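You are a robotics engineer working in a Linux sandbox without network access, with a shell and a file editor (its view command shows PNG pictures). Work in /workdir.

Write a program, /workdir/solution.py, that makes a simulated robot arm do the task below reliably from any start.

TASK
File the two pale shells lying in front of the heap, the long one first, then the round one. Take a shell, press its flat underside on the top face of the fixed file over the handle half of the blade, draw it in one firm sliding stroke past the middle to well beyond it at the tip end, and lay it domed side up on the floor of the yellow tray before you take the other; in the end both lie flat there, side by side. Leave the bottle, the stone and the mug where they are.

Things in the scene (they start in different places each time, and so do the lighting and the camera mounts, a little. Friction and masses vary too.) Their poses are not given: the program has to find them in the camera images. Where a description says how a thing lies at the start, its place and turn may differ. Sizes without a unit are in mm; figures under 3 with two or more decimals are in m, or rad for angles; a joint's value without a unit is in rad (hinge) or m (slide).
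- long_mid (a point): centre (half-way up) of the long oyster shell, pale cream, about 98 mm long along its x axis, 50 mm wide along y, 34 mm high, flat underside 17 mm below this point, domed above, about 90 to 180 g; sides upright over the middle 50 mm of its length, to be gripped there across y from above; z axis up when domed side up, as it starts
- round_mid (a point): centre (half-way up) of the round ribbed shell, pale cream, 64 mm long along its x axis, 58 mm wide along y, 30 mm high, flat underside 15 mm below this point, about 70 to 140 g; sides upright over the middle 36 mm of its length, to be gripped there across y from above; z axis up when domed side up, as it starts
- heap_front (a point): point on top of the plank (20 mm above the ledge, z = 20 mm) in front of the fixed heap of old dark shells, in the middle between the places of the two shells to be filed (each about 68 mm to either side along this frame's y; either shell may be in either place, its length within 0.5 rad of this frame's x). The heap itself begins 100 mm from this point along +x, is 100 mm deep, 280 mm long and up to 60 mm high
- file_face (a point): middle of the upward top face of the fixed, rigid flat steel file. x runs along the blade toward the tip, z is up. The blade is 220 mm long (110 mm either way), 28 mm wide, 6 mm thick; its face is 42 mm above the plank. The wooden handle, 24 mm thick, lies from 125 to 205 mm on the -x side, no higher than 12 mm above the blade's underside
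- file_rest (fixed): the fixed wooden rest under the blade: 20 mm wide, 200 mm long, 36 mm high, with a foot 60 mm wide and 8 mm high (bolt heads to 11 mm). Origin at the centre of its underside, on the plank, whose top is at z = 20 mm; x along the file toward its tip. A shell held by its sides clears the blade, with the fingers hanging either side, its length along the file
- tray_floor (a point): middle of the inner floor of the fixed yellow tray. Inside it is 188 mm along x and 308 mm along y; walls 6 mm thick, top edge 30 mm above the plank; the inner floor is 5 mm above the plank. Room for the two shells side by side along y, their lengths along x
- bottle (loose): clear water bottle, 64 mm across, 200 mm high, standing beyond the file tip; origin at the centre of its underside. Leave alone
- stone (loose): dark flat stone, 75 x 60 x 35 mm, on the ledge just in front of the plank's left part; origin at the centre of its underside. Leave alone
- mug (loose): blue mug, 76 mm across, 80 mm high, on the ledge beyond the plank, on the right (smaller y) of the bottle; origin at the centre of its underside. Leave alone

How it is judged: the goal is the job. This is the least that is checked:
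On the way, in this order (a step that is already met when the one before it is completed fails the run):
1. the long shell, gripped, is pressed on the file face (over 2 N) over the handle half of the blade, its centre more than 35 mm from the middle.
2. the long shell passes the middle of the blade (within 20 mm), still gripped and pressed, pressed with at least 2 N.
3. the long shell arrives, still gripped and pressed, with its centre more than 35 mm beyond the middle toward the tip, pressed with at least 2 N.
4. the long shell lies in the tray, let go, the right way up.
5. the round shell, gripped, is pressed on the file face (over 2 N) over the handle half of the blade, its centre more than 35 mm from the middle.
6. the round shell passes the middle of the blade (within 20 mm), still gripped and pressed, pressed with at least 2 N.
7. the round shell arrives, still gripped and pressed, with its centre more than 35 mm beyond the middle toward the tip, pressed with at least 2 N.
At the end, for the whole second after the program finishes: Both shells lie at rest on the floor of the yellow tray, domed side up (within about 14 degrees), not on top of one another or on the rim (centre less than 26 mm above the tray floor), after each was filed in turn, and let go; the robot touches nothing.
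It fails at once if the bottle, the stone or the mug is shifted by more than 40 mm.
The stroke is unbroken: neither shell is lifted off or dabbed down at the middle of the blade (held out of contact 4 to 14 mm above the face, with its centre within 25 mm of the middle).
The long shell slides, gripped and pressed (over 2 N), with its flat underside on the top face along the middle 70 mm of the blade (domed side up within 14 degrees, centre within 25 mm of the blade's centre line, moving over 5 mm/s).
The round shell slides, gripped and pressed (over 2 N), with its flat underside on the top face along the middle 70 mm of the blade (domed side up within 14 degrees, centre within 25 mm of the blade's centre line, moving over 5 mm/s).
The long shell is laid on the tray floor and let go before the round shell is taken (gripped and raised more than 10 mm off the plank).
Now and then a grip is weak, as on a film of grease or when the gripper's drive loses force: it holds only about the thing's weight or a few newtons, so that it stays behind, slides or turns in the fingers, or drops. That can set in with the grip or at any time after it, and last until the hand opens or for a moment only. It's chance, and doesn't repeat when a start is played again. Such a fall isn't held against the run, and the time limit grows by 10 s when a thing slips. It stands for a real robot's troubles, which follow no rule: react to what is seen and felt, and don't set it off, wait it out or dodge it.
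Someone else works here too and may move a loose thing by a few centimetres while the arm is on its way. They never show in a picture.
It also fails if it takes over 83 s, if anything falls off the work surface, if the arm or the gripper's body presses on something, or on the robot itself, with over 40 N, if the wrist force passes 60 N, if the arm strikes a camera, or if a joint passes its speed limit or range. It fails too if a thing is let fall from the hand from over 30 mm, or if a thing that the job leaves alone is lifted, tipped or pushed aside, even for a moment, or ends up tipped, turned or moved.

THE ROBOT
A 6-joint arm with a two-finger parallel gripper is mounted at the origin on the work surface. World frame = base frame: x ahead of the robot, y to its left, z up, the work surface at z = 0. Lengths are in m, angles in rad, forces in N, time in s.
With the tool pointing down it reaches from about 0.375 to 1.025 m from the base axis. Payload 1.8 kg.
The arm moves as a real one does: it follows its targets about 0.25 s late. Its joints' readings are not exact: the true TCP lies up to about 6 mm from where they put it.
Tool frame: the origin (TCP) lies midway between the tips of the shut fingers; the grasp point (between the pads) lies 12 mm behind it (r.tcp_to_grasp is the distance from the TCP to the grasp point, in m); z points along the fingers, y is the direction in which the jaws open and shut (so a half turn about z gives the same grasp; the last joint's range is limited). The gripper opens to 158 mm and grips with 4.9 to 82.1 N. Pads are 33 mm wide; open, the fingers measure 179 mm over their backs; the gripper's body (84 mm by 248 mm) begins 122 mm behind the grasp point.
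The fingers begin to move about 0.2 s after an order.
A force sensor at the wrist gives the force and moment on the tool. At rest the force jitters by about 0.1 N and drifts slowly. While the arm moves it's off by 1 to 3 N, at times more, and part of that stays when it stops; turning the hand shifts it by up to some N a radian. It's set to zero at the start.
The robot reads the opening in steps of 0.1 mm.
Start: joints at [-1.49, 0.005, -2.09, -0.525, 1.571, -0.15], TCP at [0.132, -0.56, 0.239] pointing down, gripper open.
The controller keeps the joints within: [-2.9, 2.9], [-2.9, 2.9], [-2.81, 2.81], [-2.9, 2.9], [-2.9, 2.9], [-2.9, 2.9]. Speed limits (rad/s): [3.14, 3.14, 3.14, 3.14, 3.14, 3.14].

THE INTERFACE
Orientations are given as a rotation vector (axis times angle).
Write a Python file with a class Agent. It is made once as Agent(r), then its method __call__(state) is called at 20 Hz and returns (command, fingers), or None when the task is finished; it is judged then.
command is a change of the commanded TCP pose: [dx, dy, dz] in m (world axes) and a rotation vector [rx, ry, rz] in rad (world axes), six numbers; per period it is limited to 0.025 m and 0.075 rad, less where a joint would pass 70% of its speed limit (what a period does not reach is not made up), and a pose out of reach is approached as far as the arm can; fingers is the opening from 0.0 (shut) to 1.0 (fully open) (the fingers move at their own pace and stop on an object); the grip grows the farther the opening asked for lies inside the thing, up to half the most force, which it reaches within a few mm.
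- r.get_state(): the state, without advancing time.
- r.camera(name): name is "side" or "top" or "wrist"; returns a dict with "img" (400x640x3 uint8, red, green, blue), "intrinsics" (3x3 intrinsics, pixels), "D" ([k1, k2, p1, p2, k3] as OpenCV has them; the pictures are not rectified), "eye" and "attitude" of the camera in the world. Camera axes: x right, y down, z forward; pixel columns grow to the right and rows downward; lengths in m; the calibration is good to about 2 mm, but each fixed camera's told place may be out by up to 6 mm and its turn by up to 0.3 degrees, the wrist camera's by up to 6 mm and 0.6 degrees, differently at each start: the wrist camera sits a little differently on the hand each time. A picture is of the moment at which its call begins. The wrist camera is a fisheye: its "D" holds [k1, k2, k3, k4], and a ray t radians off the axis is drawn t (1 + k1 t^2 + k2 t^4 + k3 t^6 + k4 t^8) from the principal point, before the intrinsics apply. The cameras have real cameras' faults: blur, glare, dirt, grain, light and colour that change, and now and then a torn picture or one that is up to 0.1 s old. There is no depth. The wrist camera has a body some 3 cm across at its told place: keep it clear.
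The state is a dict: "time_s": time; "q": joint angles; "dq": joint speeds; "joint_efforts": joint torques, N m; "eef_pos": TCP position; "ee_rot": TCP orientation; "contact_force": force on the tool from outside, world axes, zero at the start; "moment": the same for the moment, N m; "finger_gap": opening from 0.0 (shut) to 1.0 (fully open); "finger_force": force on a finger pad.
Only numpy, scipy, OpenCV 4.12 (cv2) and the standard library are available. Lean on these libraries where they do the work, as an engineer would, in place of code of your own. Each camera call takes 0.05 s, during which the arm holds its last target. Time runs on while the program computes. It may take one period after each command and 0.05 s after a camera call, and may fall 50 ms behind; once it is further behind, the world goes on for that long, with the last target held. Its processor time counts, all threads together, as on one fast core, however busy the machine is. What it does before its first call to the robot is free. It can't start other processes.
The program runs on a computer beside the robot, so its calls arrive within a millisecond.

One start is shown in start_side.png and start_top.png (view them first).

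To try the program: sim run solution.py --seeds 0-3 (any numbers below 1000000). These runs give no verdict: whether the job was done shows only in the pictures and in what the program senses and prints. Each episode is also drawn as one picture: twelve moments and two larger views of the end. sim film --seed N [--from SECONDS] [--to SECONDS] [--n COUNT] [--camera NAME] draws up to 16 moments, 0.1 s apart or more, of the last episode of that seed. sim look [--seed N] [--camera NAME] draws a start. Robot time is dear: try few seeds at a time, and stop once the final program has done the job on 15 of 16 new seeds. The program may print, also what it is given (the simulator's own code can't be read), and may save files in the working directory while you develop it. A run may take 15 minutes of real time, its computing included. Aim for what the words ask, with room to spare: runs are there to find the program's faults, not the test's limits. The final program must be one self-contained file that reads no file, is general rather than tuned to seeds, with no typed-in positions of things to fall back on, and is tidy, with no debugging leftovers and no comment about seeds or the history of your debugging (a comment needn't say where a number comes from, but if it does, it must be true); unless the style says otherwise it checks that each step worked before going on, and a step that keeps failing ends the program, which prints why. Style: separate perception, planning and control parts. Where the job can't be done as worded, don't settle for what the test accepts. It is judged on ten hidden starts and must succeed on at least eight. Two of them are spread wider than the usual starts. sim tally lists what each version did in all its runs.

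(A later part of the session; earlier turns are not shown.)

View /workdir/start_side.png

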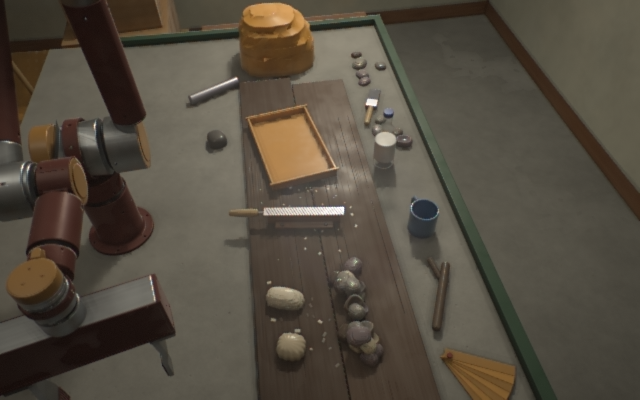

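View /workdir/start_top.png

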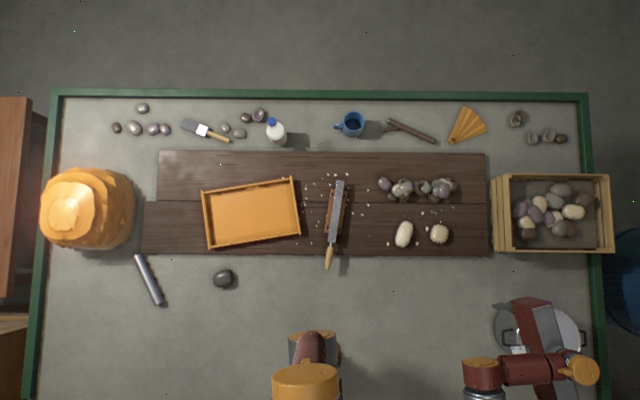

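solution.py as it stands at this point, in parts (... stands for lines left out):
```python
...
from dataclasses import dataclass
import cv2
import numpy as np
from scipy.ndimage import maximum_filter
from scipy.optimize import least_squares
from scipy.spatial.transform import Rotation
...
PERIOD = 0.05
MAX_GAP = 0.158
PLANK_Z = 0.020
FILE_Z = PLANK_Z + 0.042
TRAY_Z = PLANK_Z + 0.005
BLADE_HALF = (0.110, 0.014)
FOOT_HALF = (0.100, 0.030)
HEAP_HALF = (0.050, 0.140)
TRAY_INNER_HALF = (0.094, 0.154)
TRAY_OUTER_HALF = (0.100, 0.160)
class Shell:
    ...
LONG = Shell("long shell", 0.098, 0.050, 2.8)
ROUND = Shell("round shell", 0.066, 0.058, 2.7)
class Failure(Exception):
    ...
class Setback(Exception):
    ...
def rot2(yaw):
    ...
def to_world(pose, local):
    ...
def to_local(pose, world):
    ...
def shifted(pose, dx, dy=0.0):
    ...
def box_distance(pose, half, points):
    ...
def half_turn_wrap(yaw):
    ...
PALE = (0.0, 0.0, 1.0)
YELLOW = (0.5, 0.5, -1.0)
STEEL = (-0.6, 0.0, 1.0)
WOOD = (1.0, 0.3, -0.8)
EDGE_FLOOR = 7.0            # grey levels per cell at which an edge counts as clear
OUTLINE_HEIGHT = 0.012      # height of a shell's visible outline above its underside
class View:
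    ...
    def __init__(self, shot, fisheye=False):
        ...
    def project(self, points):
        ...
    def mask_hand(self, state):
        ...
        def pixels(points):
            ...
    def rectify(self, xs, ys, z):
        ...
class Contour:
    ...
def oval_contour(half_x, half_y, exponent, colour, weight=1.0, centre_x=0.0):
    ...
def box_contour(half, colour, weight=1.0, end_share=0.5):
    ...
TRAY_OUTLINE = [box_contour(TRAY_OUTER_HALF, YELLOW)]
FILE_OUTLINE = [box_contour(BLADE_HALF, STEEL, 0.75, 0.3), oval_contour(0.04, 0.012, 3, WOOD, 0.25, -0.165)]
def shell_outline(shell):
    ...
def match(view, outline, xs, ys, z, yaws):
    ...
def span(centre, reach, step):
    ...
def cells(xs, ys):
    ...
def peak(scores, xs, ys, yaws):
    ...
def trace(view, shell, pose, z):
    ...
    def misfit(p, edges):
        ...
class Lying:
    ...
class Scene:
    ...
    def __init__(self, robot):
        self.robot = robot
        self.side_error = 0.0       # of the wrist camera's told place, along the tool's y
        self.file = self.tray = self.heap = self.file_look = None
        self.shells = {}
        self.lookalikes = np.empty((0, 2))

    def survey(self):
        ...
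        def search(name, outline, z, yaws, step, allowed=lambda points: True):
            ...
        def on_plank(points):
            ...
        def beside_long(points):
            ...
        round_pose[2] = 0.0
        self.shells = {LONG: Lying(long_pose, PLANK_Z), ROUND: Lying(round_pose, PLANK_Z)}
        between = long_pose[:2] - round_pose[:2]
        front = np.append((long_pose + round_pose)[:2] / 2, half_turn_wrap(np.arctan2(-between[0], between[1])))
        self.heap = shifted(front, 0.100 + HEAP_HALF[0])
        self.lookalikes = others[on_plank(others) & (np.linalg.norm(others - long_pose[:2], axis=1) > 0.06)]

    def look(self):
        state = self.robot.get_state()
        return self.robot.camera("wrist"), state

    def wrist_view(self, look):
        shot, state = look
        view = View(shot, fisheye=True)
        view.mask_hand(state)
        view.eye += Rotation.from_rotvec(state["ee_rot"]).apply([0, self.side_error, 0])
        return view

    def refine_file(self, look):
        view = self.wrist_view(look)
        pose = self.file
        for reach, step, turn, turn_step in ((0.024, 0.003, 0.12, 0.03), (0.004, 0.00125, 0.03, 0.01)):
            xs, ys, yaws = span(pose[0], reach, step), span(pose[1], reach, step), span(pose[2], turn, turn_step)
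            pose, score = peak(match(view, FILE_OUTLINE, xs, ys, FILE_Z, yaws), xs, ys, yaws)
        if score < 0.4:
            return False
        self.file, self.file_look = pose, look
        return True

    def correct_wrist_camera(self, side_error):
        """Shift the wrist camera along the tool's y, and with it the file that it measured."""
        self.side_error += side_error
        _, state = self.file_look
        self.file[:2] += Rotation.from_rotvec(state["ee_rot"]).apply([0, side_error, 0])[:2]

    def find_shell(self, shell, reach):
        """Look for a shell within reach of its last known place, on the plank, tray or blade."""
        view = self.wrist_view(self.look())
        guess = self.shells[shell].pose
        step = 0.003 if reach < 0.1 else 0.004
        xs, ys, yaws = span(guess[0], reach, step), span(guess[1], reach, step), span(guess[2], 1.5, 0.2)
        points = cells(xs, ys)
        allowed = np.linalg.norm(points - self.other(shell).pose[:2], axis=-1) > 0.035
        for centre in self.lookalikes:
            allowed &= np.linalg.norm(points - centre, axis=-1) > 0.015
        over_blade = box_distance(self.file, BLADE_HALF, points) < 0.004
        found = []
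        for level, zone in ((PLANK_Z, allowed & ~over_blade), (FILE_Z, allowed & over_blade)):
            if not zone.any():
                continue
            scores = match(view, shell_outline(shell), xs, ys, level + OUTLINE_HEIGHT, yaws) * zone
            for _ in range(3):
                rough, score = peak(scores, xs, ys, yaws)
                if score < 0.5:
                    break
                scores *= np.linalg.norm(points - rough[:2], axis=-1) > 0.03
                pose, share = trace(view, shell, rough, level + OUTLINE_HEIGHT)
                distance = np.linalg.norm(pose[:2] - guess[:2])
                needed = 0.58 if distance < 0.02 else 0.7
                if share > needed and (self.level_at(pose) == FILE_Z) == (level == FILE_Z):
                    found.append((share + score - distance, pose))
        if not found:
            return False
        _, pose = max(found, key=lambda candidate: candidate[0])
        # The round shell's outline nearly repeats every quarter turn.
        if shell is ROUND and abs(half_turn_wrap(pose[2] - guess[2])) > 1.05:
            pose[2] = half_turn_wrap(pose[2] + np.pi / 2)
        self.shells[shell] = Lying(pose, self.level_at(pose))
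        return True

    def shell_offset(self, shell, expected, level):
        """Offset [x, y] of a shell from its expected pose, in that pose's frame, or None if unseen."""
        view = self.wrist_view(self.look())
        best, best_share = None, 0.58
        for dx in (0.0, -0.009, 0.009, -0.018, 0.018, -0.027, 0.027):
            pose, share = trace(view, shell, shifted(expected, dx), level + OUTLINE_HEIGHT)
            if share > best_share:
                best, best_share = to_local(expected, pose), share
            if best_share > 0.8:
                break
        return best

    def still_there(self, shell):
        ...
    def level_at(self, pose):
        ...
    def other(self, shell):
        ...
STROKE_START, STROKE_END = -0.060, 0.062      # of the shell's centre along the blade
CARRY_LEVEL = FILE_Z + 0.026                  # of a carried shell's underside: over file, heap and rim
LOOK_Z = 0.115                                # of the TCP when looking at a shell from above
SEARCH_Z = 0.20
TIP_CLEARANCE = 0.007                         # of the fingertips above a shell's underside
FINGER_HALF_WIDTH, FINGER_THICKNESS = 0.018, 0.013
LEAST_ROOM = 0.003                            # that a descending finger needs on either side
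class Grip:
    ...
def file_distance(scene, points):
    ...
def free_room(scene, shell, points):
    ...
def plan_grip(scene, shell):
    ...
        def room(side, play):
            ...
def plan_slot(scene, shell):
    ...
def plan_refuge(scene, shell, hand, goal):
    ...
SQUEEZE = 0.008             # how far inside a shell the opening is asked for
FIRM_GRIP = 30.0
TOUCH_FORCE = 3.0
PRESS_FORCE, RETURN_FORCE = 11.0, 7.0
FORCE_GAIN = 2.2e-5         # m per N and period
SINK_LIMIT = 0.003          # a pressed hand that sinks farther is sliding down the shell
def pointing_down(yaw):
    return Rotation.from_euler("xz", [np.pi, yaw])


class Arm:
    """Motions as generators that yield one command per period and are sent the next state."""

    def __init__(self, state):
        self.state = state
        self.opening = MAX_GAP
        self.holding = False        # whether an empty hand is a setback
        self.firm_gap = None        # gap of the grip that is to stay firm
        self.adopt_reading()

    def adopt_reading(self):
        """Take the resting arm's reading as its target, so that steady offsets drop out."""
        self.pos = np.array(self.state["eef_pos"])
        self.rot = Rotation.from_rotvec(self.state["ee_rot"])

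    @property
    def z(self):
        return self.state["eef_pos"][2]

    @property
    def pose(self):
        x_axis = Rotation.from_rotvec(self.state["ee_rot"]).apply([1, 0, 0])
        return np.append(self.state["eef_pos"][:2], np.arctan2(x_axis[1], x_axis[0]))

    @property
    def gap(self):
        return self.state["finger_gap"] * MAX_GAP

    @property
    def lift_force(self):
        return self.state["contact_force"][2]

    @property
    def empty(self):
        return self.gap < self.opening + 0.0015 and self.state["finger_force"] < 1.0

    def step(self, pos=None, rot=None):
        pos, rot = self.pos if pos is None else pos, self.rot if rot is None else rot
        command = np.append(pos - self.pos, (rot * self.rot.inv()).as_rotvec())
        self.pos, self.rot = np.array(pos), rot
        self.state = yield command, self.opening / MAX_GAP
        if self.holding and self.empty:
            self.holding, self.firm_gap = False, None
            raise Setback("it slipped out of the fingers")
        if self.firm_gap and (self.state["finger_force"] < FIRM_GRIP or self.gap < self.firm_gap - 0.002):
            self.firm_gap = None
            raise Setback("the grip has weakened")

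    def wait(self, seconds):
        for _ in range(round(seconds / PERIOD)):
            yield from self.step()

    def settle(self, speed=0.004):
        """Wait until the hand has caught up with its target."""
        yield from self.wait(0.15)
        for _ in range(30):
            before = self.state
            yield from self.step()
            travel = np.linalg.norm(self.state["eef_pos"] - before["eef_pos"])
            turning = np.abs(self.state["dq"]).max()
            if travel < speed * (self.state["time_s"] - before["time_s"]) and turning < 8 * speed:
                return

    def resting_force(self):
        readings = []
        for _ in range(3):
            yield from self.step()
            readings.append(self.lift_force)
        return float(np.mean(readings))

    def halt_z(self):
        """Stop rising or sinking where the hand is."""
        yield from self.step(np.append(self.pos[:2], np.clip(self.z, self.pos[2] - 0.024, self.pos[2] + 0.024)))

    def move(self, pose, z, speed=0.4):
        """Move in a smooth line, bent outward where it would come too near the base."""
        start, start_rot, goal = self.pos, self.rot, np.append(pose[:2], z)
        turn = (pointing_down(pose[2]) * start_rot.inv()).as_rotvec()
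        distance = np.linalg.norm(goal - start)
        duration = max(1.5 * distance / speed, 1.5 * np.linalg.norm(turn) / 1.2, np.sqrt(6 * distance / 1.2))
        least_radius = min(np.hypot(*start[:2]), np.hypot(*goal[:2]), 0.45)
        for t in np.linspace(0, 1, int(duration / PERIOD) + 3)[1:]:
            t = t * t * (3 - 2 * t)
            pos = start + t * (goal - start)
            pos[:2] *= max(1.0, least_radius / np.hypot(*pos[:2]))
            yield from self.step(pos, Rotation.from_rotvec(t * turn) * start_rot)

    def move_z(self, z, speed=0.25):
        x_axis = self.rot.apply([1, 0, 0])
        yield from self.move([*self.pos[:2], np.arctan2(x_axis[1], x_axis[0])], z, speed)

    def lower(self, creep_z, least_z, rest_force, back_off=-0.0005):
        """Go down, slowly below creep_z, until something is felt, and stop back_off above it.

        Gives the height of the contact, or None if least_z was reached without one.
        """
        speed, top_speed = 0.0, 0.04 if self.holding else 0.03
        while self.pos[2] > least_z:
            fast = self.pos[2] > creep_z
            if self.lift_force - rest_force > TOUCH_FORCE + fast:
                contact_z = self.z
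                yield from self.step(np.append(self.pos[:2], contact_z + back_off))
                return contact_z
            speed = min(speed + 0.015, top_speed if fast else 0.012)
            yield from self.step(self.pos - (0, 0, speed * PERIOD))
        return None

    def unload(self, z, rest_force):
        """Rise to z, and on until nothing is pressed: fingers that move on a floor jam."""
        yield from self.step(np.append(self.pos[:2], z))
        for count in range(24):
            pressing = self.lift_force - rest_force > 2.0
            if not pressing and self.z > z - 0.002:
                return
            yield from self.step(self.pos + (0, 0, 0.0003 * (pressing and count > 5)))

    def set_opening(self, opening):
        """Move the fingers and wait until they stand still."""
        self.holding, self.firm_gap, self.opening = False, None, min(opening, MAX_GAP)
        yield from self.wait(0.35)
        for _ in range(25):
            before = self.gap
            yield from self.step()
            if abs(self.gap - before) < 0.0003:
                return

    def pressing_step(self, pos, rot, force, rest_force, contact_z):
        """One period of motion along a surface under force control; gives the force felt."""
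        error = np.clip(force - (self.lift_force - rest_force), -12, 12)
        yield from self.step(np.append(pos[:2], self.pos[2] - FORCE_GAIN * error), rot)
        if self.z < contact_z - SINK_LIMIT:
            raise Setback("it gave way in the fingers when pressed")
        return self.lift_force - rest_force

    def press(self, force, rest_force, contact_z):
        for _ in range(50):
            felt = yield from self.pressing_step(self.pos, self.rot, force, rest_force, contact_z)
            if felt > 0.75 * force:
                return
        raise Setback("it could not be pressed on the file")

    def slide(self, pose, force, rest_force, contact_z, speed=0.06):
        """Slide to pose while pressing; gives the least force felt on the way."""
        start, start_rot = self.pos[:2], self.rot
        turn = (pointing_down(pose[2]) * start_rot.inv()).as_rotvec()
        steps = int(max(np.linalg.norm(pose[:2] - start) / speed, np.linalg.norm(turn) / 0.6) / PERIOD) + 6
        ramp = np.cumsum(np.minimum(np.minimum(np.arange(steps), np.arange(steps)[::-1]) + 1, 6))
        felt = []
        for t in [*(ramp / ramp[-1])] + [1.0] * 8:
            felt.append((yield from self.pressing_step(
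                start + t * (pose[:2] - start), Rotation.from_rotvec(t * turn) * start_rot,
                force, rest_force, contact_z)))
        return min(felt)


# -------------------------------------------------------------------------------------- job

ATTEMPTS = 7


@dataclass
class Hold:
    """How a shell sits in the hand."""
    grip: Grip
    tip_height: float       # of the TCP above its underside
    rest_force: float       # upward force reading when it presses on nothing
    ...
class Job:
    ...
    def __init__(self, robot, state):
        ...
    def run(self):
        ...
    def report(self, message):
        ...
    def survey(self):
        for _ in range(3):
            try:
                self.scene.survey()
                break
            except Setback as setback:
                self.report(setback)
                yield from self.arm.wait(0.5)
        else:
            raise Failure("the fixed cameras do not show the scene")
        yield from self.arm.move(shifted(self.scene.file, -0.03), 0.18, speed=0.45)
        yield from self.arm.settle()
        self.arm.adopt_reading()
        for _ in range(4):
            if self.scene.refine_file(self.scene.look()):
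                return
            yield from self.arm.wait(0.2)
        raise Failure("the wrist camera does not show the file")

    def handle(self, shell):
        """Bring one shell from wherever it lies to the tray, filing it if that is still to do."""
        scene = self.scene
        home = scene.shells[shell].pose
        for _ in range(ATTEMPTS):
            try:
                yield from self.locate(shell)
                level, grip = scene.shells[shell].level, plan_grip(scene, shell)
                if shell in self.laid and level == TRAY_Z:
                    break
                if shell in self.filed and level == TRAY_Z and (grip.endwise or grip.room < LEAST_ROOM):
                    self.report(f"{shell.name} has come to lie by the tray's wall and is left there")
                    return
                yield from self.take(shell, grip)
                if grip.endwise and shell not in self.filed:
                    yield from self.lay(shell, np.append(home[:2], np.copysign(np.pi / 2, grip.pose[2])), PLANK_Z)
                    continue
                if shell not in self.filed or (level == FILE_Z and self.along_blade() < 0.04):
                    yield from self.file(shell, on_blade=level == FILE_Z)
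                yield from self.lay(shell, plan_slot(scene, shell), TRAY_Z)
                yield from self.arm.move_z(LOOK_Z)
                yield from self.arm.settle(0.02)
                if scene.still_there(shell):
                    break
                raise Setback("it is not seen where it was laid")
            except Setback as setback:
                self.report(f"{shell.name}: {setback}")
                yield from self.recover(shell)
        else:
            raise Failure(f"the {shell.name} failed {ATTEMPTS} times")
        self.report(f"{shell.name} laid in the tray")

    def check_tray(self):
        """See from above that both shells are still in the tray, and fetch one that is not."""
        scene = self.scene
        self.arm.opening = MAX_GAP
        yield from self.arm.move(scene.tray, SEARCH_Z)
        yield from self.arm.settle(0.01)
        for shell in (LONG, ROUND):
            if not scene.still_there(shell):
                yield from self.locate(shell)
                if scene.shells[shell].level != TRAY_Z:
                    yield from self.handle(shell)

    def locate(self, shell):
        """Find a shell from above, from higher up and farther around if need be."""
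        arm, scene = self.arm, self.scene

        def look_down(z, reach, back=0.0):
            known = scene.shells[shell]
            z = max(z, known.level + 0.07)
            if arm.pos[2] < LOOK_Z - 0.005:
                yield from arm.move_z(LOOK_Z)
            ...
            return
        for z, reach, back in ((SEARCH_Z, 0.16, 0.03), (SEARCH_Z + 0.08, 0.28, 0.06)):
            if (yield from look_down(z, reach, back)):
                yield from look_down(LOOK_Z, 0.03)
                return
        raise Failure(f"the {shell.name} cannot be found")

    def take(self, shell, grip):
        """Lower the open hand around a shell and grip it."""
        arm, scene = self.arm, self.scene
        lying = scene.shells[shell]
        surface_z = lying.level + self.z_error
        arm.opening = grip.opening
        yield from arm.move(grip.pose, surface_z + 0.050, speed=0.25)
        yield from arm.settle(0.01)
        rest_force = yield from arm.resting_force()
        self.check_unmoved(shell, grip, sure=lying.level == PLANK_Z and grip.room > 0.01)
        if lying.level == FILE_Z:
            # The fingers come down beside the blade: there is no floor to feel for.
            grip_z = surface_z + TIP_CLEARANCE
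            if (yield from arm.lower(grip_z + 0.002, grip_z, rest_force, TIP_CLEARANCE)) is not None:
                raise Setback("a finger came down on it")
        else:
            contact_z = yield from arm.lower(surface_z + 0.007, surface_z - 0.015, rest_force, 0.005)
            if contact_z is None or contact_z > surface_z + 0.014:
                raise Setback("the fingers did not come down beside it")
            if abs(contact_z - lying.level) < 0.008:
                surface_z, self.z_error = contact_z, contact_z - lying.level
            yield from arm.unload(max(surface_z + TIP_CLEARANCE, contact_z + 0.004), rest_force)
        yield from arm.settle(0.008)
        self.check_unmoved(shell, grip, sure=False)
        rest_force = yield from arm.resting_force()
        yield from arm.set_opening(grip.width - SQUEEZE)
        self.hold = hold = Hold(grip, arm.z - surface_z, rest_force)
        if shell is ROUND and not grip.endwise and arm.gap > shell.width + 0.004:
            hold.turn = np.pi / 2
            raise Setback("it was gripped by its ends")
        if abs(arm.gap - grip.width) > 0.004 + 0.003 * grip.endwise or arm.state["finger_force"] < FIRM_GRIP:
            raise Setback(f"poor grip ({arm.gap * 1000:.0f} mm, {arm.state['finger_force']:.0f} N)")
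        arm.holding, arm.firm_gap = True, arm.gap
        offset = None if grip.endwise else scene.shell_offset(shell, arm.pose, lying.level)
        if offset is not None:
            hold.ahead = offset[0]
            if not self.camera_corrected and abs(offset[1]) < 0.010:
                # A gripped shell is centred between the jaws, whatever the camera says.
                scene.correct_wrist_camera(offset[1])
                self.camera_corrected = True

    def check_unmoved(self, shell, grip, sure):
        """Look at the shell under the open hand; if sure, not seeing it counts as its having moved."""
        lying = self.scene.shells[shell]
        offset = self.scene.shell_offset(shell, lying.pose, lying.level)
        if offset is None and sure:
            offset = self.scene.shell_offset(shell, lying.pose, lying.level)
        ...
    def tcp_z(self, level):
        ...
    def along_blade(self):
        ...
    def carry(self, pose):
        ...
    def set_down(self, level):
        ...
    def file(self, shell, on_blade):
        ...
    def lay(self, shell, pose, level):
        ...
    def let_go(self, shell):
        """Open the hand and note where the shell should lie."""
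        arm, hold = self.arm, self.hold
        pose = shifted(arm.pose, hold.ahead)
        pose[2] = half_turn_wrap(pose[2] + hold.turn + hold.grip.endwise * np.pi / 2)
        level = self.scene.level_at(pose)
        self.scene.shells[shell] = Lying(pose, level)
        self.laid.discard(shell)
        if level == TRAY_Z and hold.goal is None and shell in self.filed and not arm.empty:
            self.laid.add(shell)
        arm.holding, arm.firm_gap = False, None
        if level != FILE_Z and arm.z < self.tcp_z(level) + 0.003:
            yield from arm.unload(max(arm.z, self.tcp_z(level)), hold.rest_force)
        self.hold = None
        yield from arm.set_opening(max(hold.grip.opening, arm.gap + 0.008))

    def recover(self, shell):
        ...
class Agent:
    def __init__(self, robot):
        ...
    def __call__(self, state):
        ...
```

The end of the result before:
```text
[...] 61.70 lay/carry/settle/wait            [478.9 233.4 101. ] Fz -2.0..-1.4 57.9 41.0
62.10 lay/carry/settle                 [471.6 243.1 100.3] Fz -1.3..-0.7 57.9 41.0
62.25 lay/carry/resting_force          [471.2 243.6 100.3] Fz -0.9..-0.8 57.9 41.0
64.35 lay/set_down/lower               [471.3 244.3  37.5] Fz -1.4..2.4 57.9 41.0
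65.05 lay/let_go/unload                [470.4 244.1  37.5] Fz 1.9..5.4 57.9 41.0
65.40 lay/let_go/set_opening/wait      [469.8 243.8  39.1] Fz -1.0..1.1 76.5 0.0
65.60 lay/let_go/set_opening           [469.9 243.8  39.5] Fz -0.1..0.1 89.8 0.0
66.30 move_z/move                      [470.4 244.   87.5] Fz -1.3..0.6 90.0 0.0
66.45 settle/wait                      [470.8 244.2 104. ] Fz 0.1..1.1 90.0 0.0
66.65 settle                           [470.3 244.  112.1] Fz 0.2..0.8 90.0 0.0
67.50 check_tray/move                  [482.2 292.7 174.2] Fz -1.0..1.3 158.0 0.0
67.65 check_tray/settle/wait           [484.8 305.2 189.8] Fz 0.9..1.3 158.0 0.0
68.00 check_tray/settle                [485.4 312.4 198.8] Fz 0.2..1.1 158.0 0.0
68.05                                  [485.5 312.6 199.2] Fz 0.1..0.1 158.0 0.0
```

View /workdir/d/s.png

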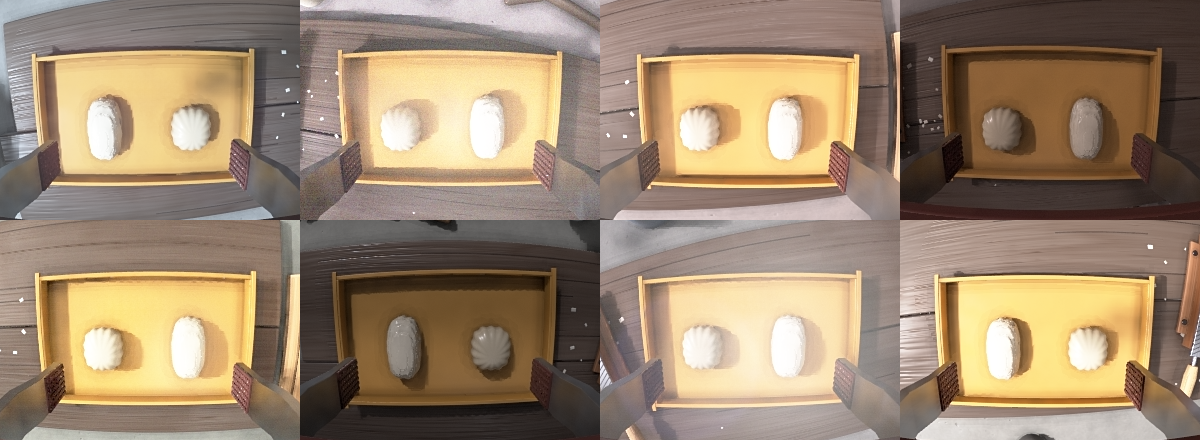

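```bash
cd /workdir; python3 - <<'E'
s=open('solution.py').read()
def rep(a,b):
    global s
    assert s.count(a)==1,(s.count(a),a); s=s.replace(a,b)
# file pose: two pictures must agree
i=s.index("    def refine_file"); j=s.index("    def correct_wrist_camera")
s=s[:i]+'''    def refine_file(self):
        """Measure the file with the wrist camera until two pictures agree."""
        poses = []
        for _ in range(6):
            view, pose = self.wrist_view(), self.file
            for reach, step, turn, turn_step in ((0.027, 0.003, 0.12, 0.03), (0.004, 0.00125, 0.03, 0.01)):
                xs, ys, yaws = span(pose[0], reach, step), span(pose[1], reach, step), span(pose[2], turn, turn_step)
                pose, score = peak(match(view, FILE_OUTLINE, xs, ys, FILE_Z, yaws), xs, ys, yaws)
            if score < 0.35:
                continue
            for earlier in poses:
                if np.all(np.abs(to_local(earlier, pose)) < (0.006, 0.003)):
                    self.file = (earlier + pose) / 2
                    return
            poses.append(pose)
        raise Failure("the wrist camera does not show the file")

'''+s[j:]
rep('''        _, state = self.file_look
        self.file[:2] += Rotation.from_rotvec(state["ee_rot"]).apply([0, side_error, 0])[:2]
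''','''        self.file = shifted(self.file, 0, side_error)
''')
rep('''"""Shift the wrist camera along the tool's y, and with it the file that it measured."""''','''"""Shift the wrist camera to the hand's left, and the file, which it saw lengthwise, with it."""''')
rep("told place, along the tool's y","told place, to the hand's left")
rep("self.file = self.tray = self.heap = self.file_look = None","self.file = self.tray = self.heap = None")
rep('''    def look(self):
        state = self.robot.get_state()
        return self.robot.camera("wrist"), state

    def wrist_view(self, look):
        shot, state = look
        view = View(shot, fisheye=True)
''','''    def wrist_view(self):
        state = self.robot.get_state()
        view = View(self.robot.camera("wrist"), fisheye=True)
''')
rep("apply([0, self.side_error, 0])","apply([0, -self.side_error, 0])")
rep("scene.correct_wrist_camera(offset[1])","scene.correct_wrist_camera(-offset[1])")
s=s.replace("self.wrist_view(self.look())","self.wrist_view()")
rep('''        for _ in range(4):
            if self.scene.refine_file(self.scene.look()):
                return
            yield from self.arm.wait(0.2)
        raise Failure("the wrist camera does not show the file")
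''','''        self.scene.refine_file()
''')
i=s.index("    def handle(self"); j=s.index("    def check_tray")
s=s[:i]+'''    def handle(self, shell):
        """Bring one shell from wherever it lies to the tray, filing it if that is still to do."""
        home, released = self.scene.shells[shell].pose, None
        for _ in range(ATTEMPTS):
            try:
                if released and shell not in self.laid and (yield from self.centre_on(shell, released)):
                    grip = released.grip
                else:
                    yield from self.locate(shell)
                    grip = plan_grip(self.scene, shell)
                    if self.stays_in_tray(shell, grip):
                        break
                    yield from self.reach_around(shell, grip)
                yield from self.close_on(shell, grip)
                if (yield from self.deliver(shell, home)):
                    break
                released = None
            except Setback as setback:
                self.report(f"{shell.name}: {setback}")
                released = self.hold
                yield from self.recover(shell)
        else:
            raise Failure(f"the {shell.name} failed {ATTEMPTS} times")
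        self.report(f"{shell.name} lies in the tray")

    def stays_in_tray(self, shell, grip):
        """Whether a filed shell was laid in the tray, or fell in where the fingers cannot follow."""
        return (shell in self.filed and self.scene.shells[shell].level == TRAY_Z
                and (shell in self.laid or grip.room < LEAST_ROOM))

    def deliver(self, shell, home):
        """File the held shell and lay it in the tray; False if it had to be put back at home first."""
        scene, grip = self.scene, self.hold.grip
        on_blade = scene.shells[shell].level == FILE_Z
        if grip.endwise and shell not in self.filed:
            yield from self.lay(shell, np.append(home[:2], np.copysign(np.pi / 2, grip.pose[2])), PLANK_Z)
            return False
        # The middle of the blade is only ever left by sliding.
        if shell not in self.filed or (on_blade and self.along_blade() < 0.04):
            yield from self.file(shell, on_blade)
        yield from self.lay(shell, plan_slot(scene, shell), TRAY_Z)
        yield from self.arm.move_z(LOOK_Z)
        yield from self.arm.settle(0.02)
        if not scene.still_there(shell):
            raise Setback("it is not seen where it was laid")
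        return True

'''+s[j:]
rep('''    def take(self, shell, grip):
        """Lower the open hand around a shell and grip it."""''','''    def reach_around(self, shell, grip):
        """Lower the open hand around a shell."""''')
rep('''        self.check_unmoved(shell, grip, sure=False)
        rest_force = yield from arm.resting_force()
        yield from arm.set_opening(grip.width - SQUEEZE)
        self.hold = hold = Hold(grip, arm.z - surface_z, rest_force)
''','''        self.check_unmoved(shell, grip, sure=False)

    def centre_on(self, shell, released):
        """If a shell just let go still lies between the fingers, bring them to its middle."""
        arm, lying = self.arm, self.scene.shells[shell]
        z = lying.level + self.z_error + max(released.tip_height, TIP_CLEARANCE)
        if abs(released.gap - shell.width) > 0.004 or arm.z > z + 0.008:
            return False
        offset = self.scene.shell_offset(shell, lying.pose, lying.level)
        if offset is None or abs(offset[0]) > 0.015 or abs(offset[1]) > 0.006:
            return False
        lying.pose = shifted(lying.pose, offset[0])
        yield from arm.move(lying.pose, z)
        yield from arm.settle(0.006)
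        return True

    def close_on(self, shell, grip):
        """Grip the shell between the fingers and see how it sits."""
        arm, scene = self.arm, self.scene
        lying = scene.shells[shell]
        rest_force = yield from arm.resting_force()
        yield from arm.set_opening(grip.width - SQUEEZE)
        self.hold = hold = Hold(grip, arm.gap, arm.z - lying.level - self.z_error, rest_force)
''')
rep("    grip: Grip\n    tip_height","    grip: Grip\n    gap: float\n    tip_height")
rep("arm.z < self.tcp_z(level) + 0.003:\n            yield from arm.unload(max(arm.z, self.tcp_z(level)), hold.rest_force)","arm.z < self.tcp_z(level) - 0.002:\n            yield from arm.unload(self.tcp_z(level), hold.rest_force)")
open('solution.py','w').write(s)
E
sed -n '/^class Job/,$p' solution.py
```

```text
class Job:
    """The order of the steps, their checks, and what is done when one fails."""

    def __init__(self, robot, state):
        self.scene = Scene(robot)
        self.arm = Arm(state)
        self.z_error = 0.0          # height reading minus true height, from touching the plank
        self.camera_corrected = False
        self.filed, self.laid = set(), set()
        self.hold = None

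    def run(self):
        try:
            yield from self.survey()
            for shell in (LONG, ROUND):
                yield from self.handle(shell)
            yield from self.check_tray()
            self.report("done: both shells are filed and lie in the tray")
        except Failure as failure:
            self.report(f"giving up: {failure}")

    def report(self, message):
        print(f"{self.arm.state['time_s']:5.1f} s  {message}")

    def survey(self):
        for _ in range(3):
            try:
                self.scene.survey()
                break
            except Setback as setback:
                self.report(setback)
                yield from self.arm.wait(0.5)
        else:
            raise Failure("the fixed cameras do not show the scene")
        yield from self.arm.move(shifted(self.scene.file, -0.03), 0.18, speed=0.45)
        yield from self.arm.settle()
        self.arm.adopt_reading()
        self.scene.refine_file()

    def handle(self, shell):
        """Bring one shell from wherever it lies to the tray, filing it if that is still to do."""
        home, released = self.scene.shells[shell].pose, None
        for _ in range(ATTEMPTS):
            try:
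                if released and shell not in self.laid and (yield from self.centre_on(shell, released)):
                    grip = released.grip
                else:
                    yield from self.locate(shell)
                    grip = plan_grip(self.scene, shell)
                    if self.stays_in_tray(shell, grip):
                        break
                    yield from self.reach_around(shell, grip)
                yield from self.close_on(shell, grip)
                if (yield from self.deliver(shell, home)):
                    break
                released = None
            except Setback as setback:
                self.report(f"{shell.name}: {setback}")
                released = self.hold
                yield from self.recover(shell)
        else:
            raise Failure(f"the {shell.name} failed {ATTEMPTS} times")
        self.report(f"{shell.name} lies in the tray")

    def stays_in_tray(self, shell, grip):
        """Whether a filed shell was laid in the tray, or fell in where the fingers cannot follow."""
        return (shell in self.filed and self.scene.shells[shell].level == TRAY_Z
                and (shell in self.laid or grip.room < LEAST_ROOM))

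    def deliver(self, shell, home):
        """File the held shell and lay it in the tray; False if it had to be put back at home first."""
        scene, grip = self.scene, self.hold.grip
        on_blade = scene.shells[shell].level == FILE_Z
        if grip.endwise and shell not in self.filed:
            yield from self.lay(shell, np.append(home[:2], np.copysign(np.pi / 2, grip.pose[2])), PLANK_Z)
            return False
        # The middle of the blade is only ever left by sliding.
        if shell not in self.filed or (on_blade and self.along_blade() < 0.04):
            yield from self.file(shell, on_blade)
        yield from self.lay(shell, plan_slot(scene, shell), TRAY_Z)
        yield from self.arm.move_z(LOOK_Z)
        yield from self.arm.settle(0.02)
        if not scene.still_there(shell):
            raise Setback("it is not seen where it was laid")
        return True

    def check_tray(self):
        """See from above that both shells are still in the tray, and fetch one that is not."""
        scene = self.scene
        self.arm.opening = MAX_GAP
        yield from self.arm.move(scene.tray, SEARCH_Z)
        yield from self.arm.settle(0.01)
        for shell in (LONG, ROUND):
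            if not scene.still_there(shell):
                yield from self.locate(shell)
                if scene.shells[shell].level != TRAY_Z:
                    yield from self.handle(shell)

    def locate(self, shell):
        """Find a shell from above, from higher up and farther around if need be."""
        arm, scene = self.arm, self.scene

        def look_down(z, reach, back=0.0):
            known = scene.shells[shell]
            z = max(z, known.level + 0.07)
            if arm.pos[2] < LOOK_Z - 0.005:
                yield from arm.move_z(LOOK_Z)
            arm.opening = MAX_GAP
            yield from arm.move(shifted(known.pose, -back), z)
            yield from arm.settle()
            arm.adopt_reading()
            return any(scene.find_shell(shell, reach) for _ in range(1 if back else 2))

        if (yield from look_down(LOOK_Z, 0.06)):
            return
        for z, reach, back in ((SEARCH_Z, 0.16, 0.03), (SEARCH_Z + 0.08, 0.28, 0.06)):
            if (yield from look_down(z, reach, back)):
                yield from look_down(LOOK_Z, 0.03)
                return
        raise Failure(f"the {shell.name} cannot be found")

    def reach_around(self, shell, grip):
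        """Lower the open hand around a shell."""
        arm, scene = self.arm, self.scene
        lying = scene.shells[shell]
        surface_z = lying.level + self.z_error
        arm.opening = grip.opening
        yield from arm.move(grip.pose, surface_z + 0.050, speed=0.25)
        yield from arm.settle(0.01)
        rest_force = yield from arm.resting_force()
        self.check_unmoved(shell, grip, sure=lying.level == PLANK_Z and grip.room > 0.01)
        if lying.level == FILE_Z:
            # The fingers come down beside the blade: there is no floor to feel for.
            grip_z = surface_z + TIP_CLEARANCE
            if (yield from arm.lower(grip_z + 0.002, grip_z, rest_force, TIP_CLEARANCE)) is not None:
                raise Setback("a finger came down on it")
        else:
            contact_z = yield from arm.lower(surface_z + 0.007, surface_z - 0.015, rest_force, 0.005)
            if contact_z is None or contact_z > surface_z + 0.014:
                raise Setback("the fingers did not come down beside it")
            if abs(contact_z - lying.level) < 0.008:
                surface_z, self.z_error = contact_z, contact_z - lying.level
            yield from arm.unload(max(surface_z + TIP_CLEARANCE, contact_z + 0.004), rest_force)
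        yield from arm.settle(0.008)
        self.check_unmoved(shell, grip, sure=False)

    def centre_on(self, shell, released):
        """If a shell just let go still lies between the fingers, bring them to its middle."""
        arm, lying = self.arm, self.scene.shells[shell]
        z = lying.level + self.z_error + max(released.tip_height, TIP_CLEARANCE)
        if abs(released.gap - shell.width) > 0.004 or arm.z > z + 0.008:
            return False
        offset = self.scene.shell_offset(shell, lying.pose, lying.level)
        if offset is None or abs(offset[0]) > 0.015 or abs(offset[1]) > 0.006:
            return False
        lying.pose = shifted(lying.pose, offset[0])
        yield from arm.move(lying.pose, z)
        yield from arm.settle(0.006)
        return True

    def close_on(self, shell, grip):
        """Grip the shell between the fingers and see how it sits."""
        arm, scene = self.arm, self.scene
        lying = scene.shells[shell]
        rest_force = yield from arm.resting_force()
        yield from arm.set_opening(grip.width - SQUEEZE)
        self.hold = hold = Hold(grip, arm.gap, arm.z - lying.level - self.z_error, rest_force)
        if shell is ROUND and not grip.endwise and arm.gap > shell.width + 0.004:
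            hold.turn = np.pi / 2
            raise Setback("it was gripped by its ends")
        if abs(arm.gap - grip.width) > 0.004 + 0.003 * grip.endwise or arm.state["finger_force"] < FIRM_GRIP:
            raise Setback(f"poor grip ({arm.gap * 1000:.0f} mm, {arm.state['finger_force']:.0f} N)")
        arm.holding, arm.firm_gap = True, arm.gap
        offset = None if grip.endwise else scene.shell_offset(shell, arm.pose, lying.level)
        if offset is not None:
            hold.ahead = offset[0]
            if not self.camera_corrected and abs(offset[1]) < 0.010:
                # A gripped shell is centred between the jaws, whatever the camera says.
                scene.correct_wrist_camera(-offset[1])
                self.camera_corrected = True

    def check_unmoved(self, shell, grip, sure):
        """Look at the shell under the open hand; if sure, not seeing it counts as its having moved."""
        lying = self.scene.shells[shell]
        offset = self.scene.shell_offset(shell, lying.pose, lying.level)
        if offset is None and sure:
            offset = self.scene.shell_offset(shell, lying.pose, lying.level)
        moved = sure if offset is None else np.linalg.norm(offset) > (0.016 if grip.endwise else 0.008)
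        if moved:
            raise Setback("it has been moved")

    def tcp_z(self, level):
        """Height reading at which the held shell's underside is at level."""
        return level + self.z_error + self.hold.tip_height

    def along_blade(self):
        return to_local(self.scene.file, shifted(self.arm.pose, self.hold.ahead))[0]

    def carry(self, pose):
        """Raise the held shell and bring it over pose."""
        arm, hold = self.arm, self.hold
        hold.goal = pose
        yield from arm.move_z(self.tcp_z(CARRY_LEVEL), speed=0.15)
        for _ in range(10):
            if arm.z < arm.pos[2] - 0.010:
                yield from arm.step()
        yield from arm.move(shifted(pose, -hold.ahead), self.tcp_z(CARRY_LEVEL), speed=0.3)
        yield from arm.settle(0.006)
        hold.rest_force = yield from arm.resting_force()

    def set_down(self, level):
        """Lower the held shell onto a surface; gives the height reading at the contact."""
        expected_z = self.tcp_z(level)
        contact_z = yield from self.arm.lower(expected_z + 0.004, expected_z - 0.009, self.hold.rest_force)
        self.hold.goal = None
        if contact_z is None:
            raise Setback("it gave way in the fingers when set down")
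        return contact_z

    def file(self, shell, on_blade):
        """Press the held shell on the handle half of the blade and draw it to the tip half."""
        arm, scene, hold = self.arm, self.scene, self.hold
        if on_blade:
            contact_z = arm.z
            yield from arm.press(RETURN_FORCE, hold.rest_force, contact_z)
            yield from arm.slide(shifted(scene.file, STROKE_START - hold.ahead), RETURN_FORCE,
                                 hold.rest_force, contact_z)
        else:
            yield from self.carry(shifted(scene.file, STROKE_START))
            offset = scene.shell_offset(shell, arm.pose, CARRY_LEVEL)
            if offset is not None and abs(offset[0] - hold.ahead) > 0.006:
                hold.ahead = offset[0]
                yield from arm.move(shifted(scene.file, STROKE_START - hold.ahead), arm.pos[2])
                yield from arm.settle(0.006)
            contact_z = yield from self.set_down(FILE_Z)
            if abs(contact_z - self.tcp_z(FILE_Z)) > 0.004 or abs(hold.ahead) > 0.012:
                raise Setback("it has shifted in the fingers")
        yield from arm.press(PRESS_FORCE, hold.rest_force, contact_z)
        start = self.along_blade()
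        least_force = yield from arm.slide(shifted(scene.file, STROKE_END - hold.ahead), PRESS_FORCE,
                                           hold.rest_force, contact_z)
        offset = scene.shell_offset(shell, arm.pose, FILE_Z)
        if offset is not None and abs(offset[0] - hold.ahead) > 0.010:
            hold.ahead = offset[0]
            raise Setback("it lagged behind the fingers in the stroke")
        end = self.along_blade()
        if least_force < 4.0 or start > -0.045 or end < 0.045:
            raise Setback("the stroke was too light or too short")
        self.filed.add(shell)
        self.report(f"{shell.name} filed from {start * 1000:.0f} to {end * 1000:.0f} mm, "
                    f"with at least {least_force:.1f} N")

    def lay(self, shell, pose, level):
        """Carry the held shell to pose, set it down there and let go."""
        yield from self.carry(pose)
        yield from self.set_down(level)
        yield from self.let_go(shell)

    def let_go(self, shell):
        """Open the hand and note where the shell should lie."""
        arm, hold = self.arm, self.hold
        pose = shifted(arm.pose, hold.ahead)
        pose[2] = half_turn_wrap(pose[2] + hold.turn + hold.grip.endwise * np.pi / 2)
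        level = self.scene.level_at(pose)
        self.scene.shells[shell] = Lying(pose, level)
        self.laid.discard(shell)
        if level == TRAY_Z and hold.goal is None and shell in self.filed and not arm.empty:
            self.laid.add(shell)
        arm.holding, arm.firm_gap = False, None
        if level != FILE_Z and arm.z < self.tcp_z(level) - 0.002:
            yield from arm.unload(self.tcp_z(level), hold.rest_force)
        self.hold = None
        yield from arm.set_opening(max(hold.grip.opening, arm.gap + 0.008))

    def recover(self, shell):
        """Stop, set down whatever is still held, and open the hand."""
        arm, hold = self.arm, self.hold
        if hold is None:
            return
        arm.firm_gap = None
        try:
            yield from arm.halt_z()
            if hold.goal is not None and arm.holding:
                heading = np.append(arm.pos[:2], arm.pose[2])
                refuge = plan_refuge(self.scene, shell, shifted(heading, hold.ahead), hold.goal)
                target = shifted(refuge, -hold.ahead)
                if np.linalg.norm(target[:2] - arm.pose[:2]) > 0.008:
                    yield from arm.move(target, arm.pos[2], speed=0.25)
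                    yield from arm.settle(0.02)
                    hold.rest_force = yield from arm.resting_force()
                yield from self.set_down(self.scene.level_at(refuge))
        except Setback as setback:
            self.report(f"{shell.name}: {setback}")
        yield from self.let_go(shell)


class Agent:
    def __init__(self, robot):
        self.robot = robot
        self.steps = None

    def __call__(self, state):
        try:
            if self.steps is None:
                self.steps = Job(self.robot, state).run()
                return next(self.steps)
            return self.steps.send(state)
        except StopIteration:
            return None
```

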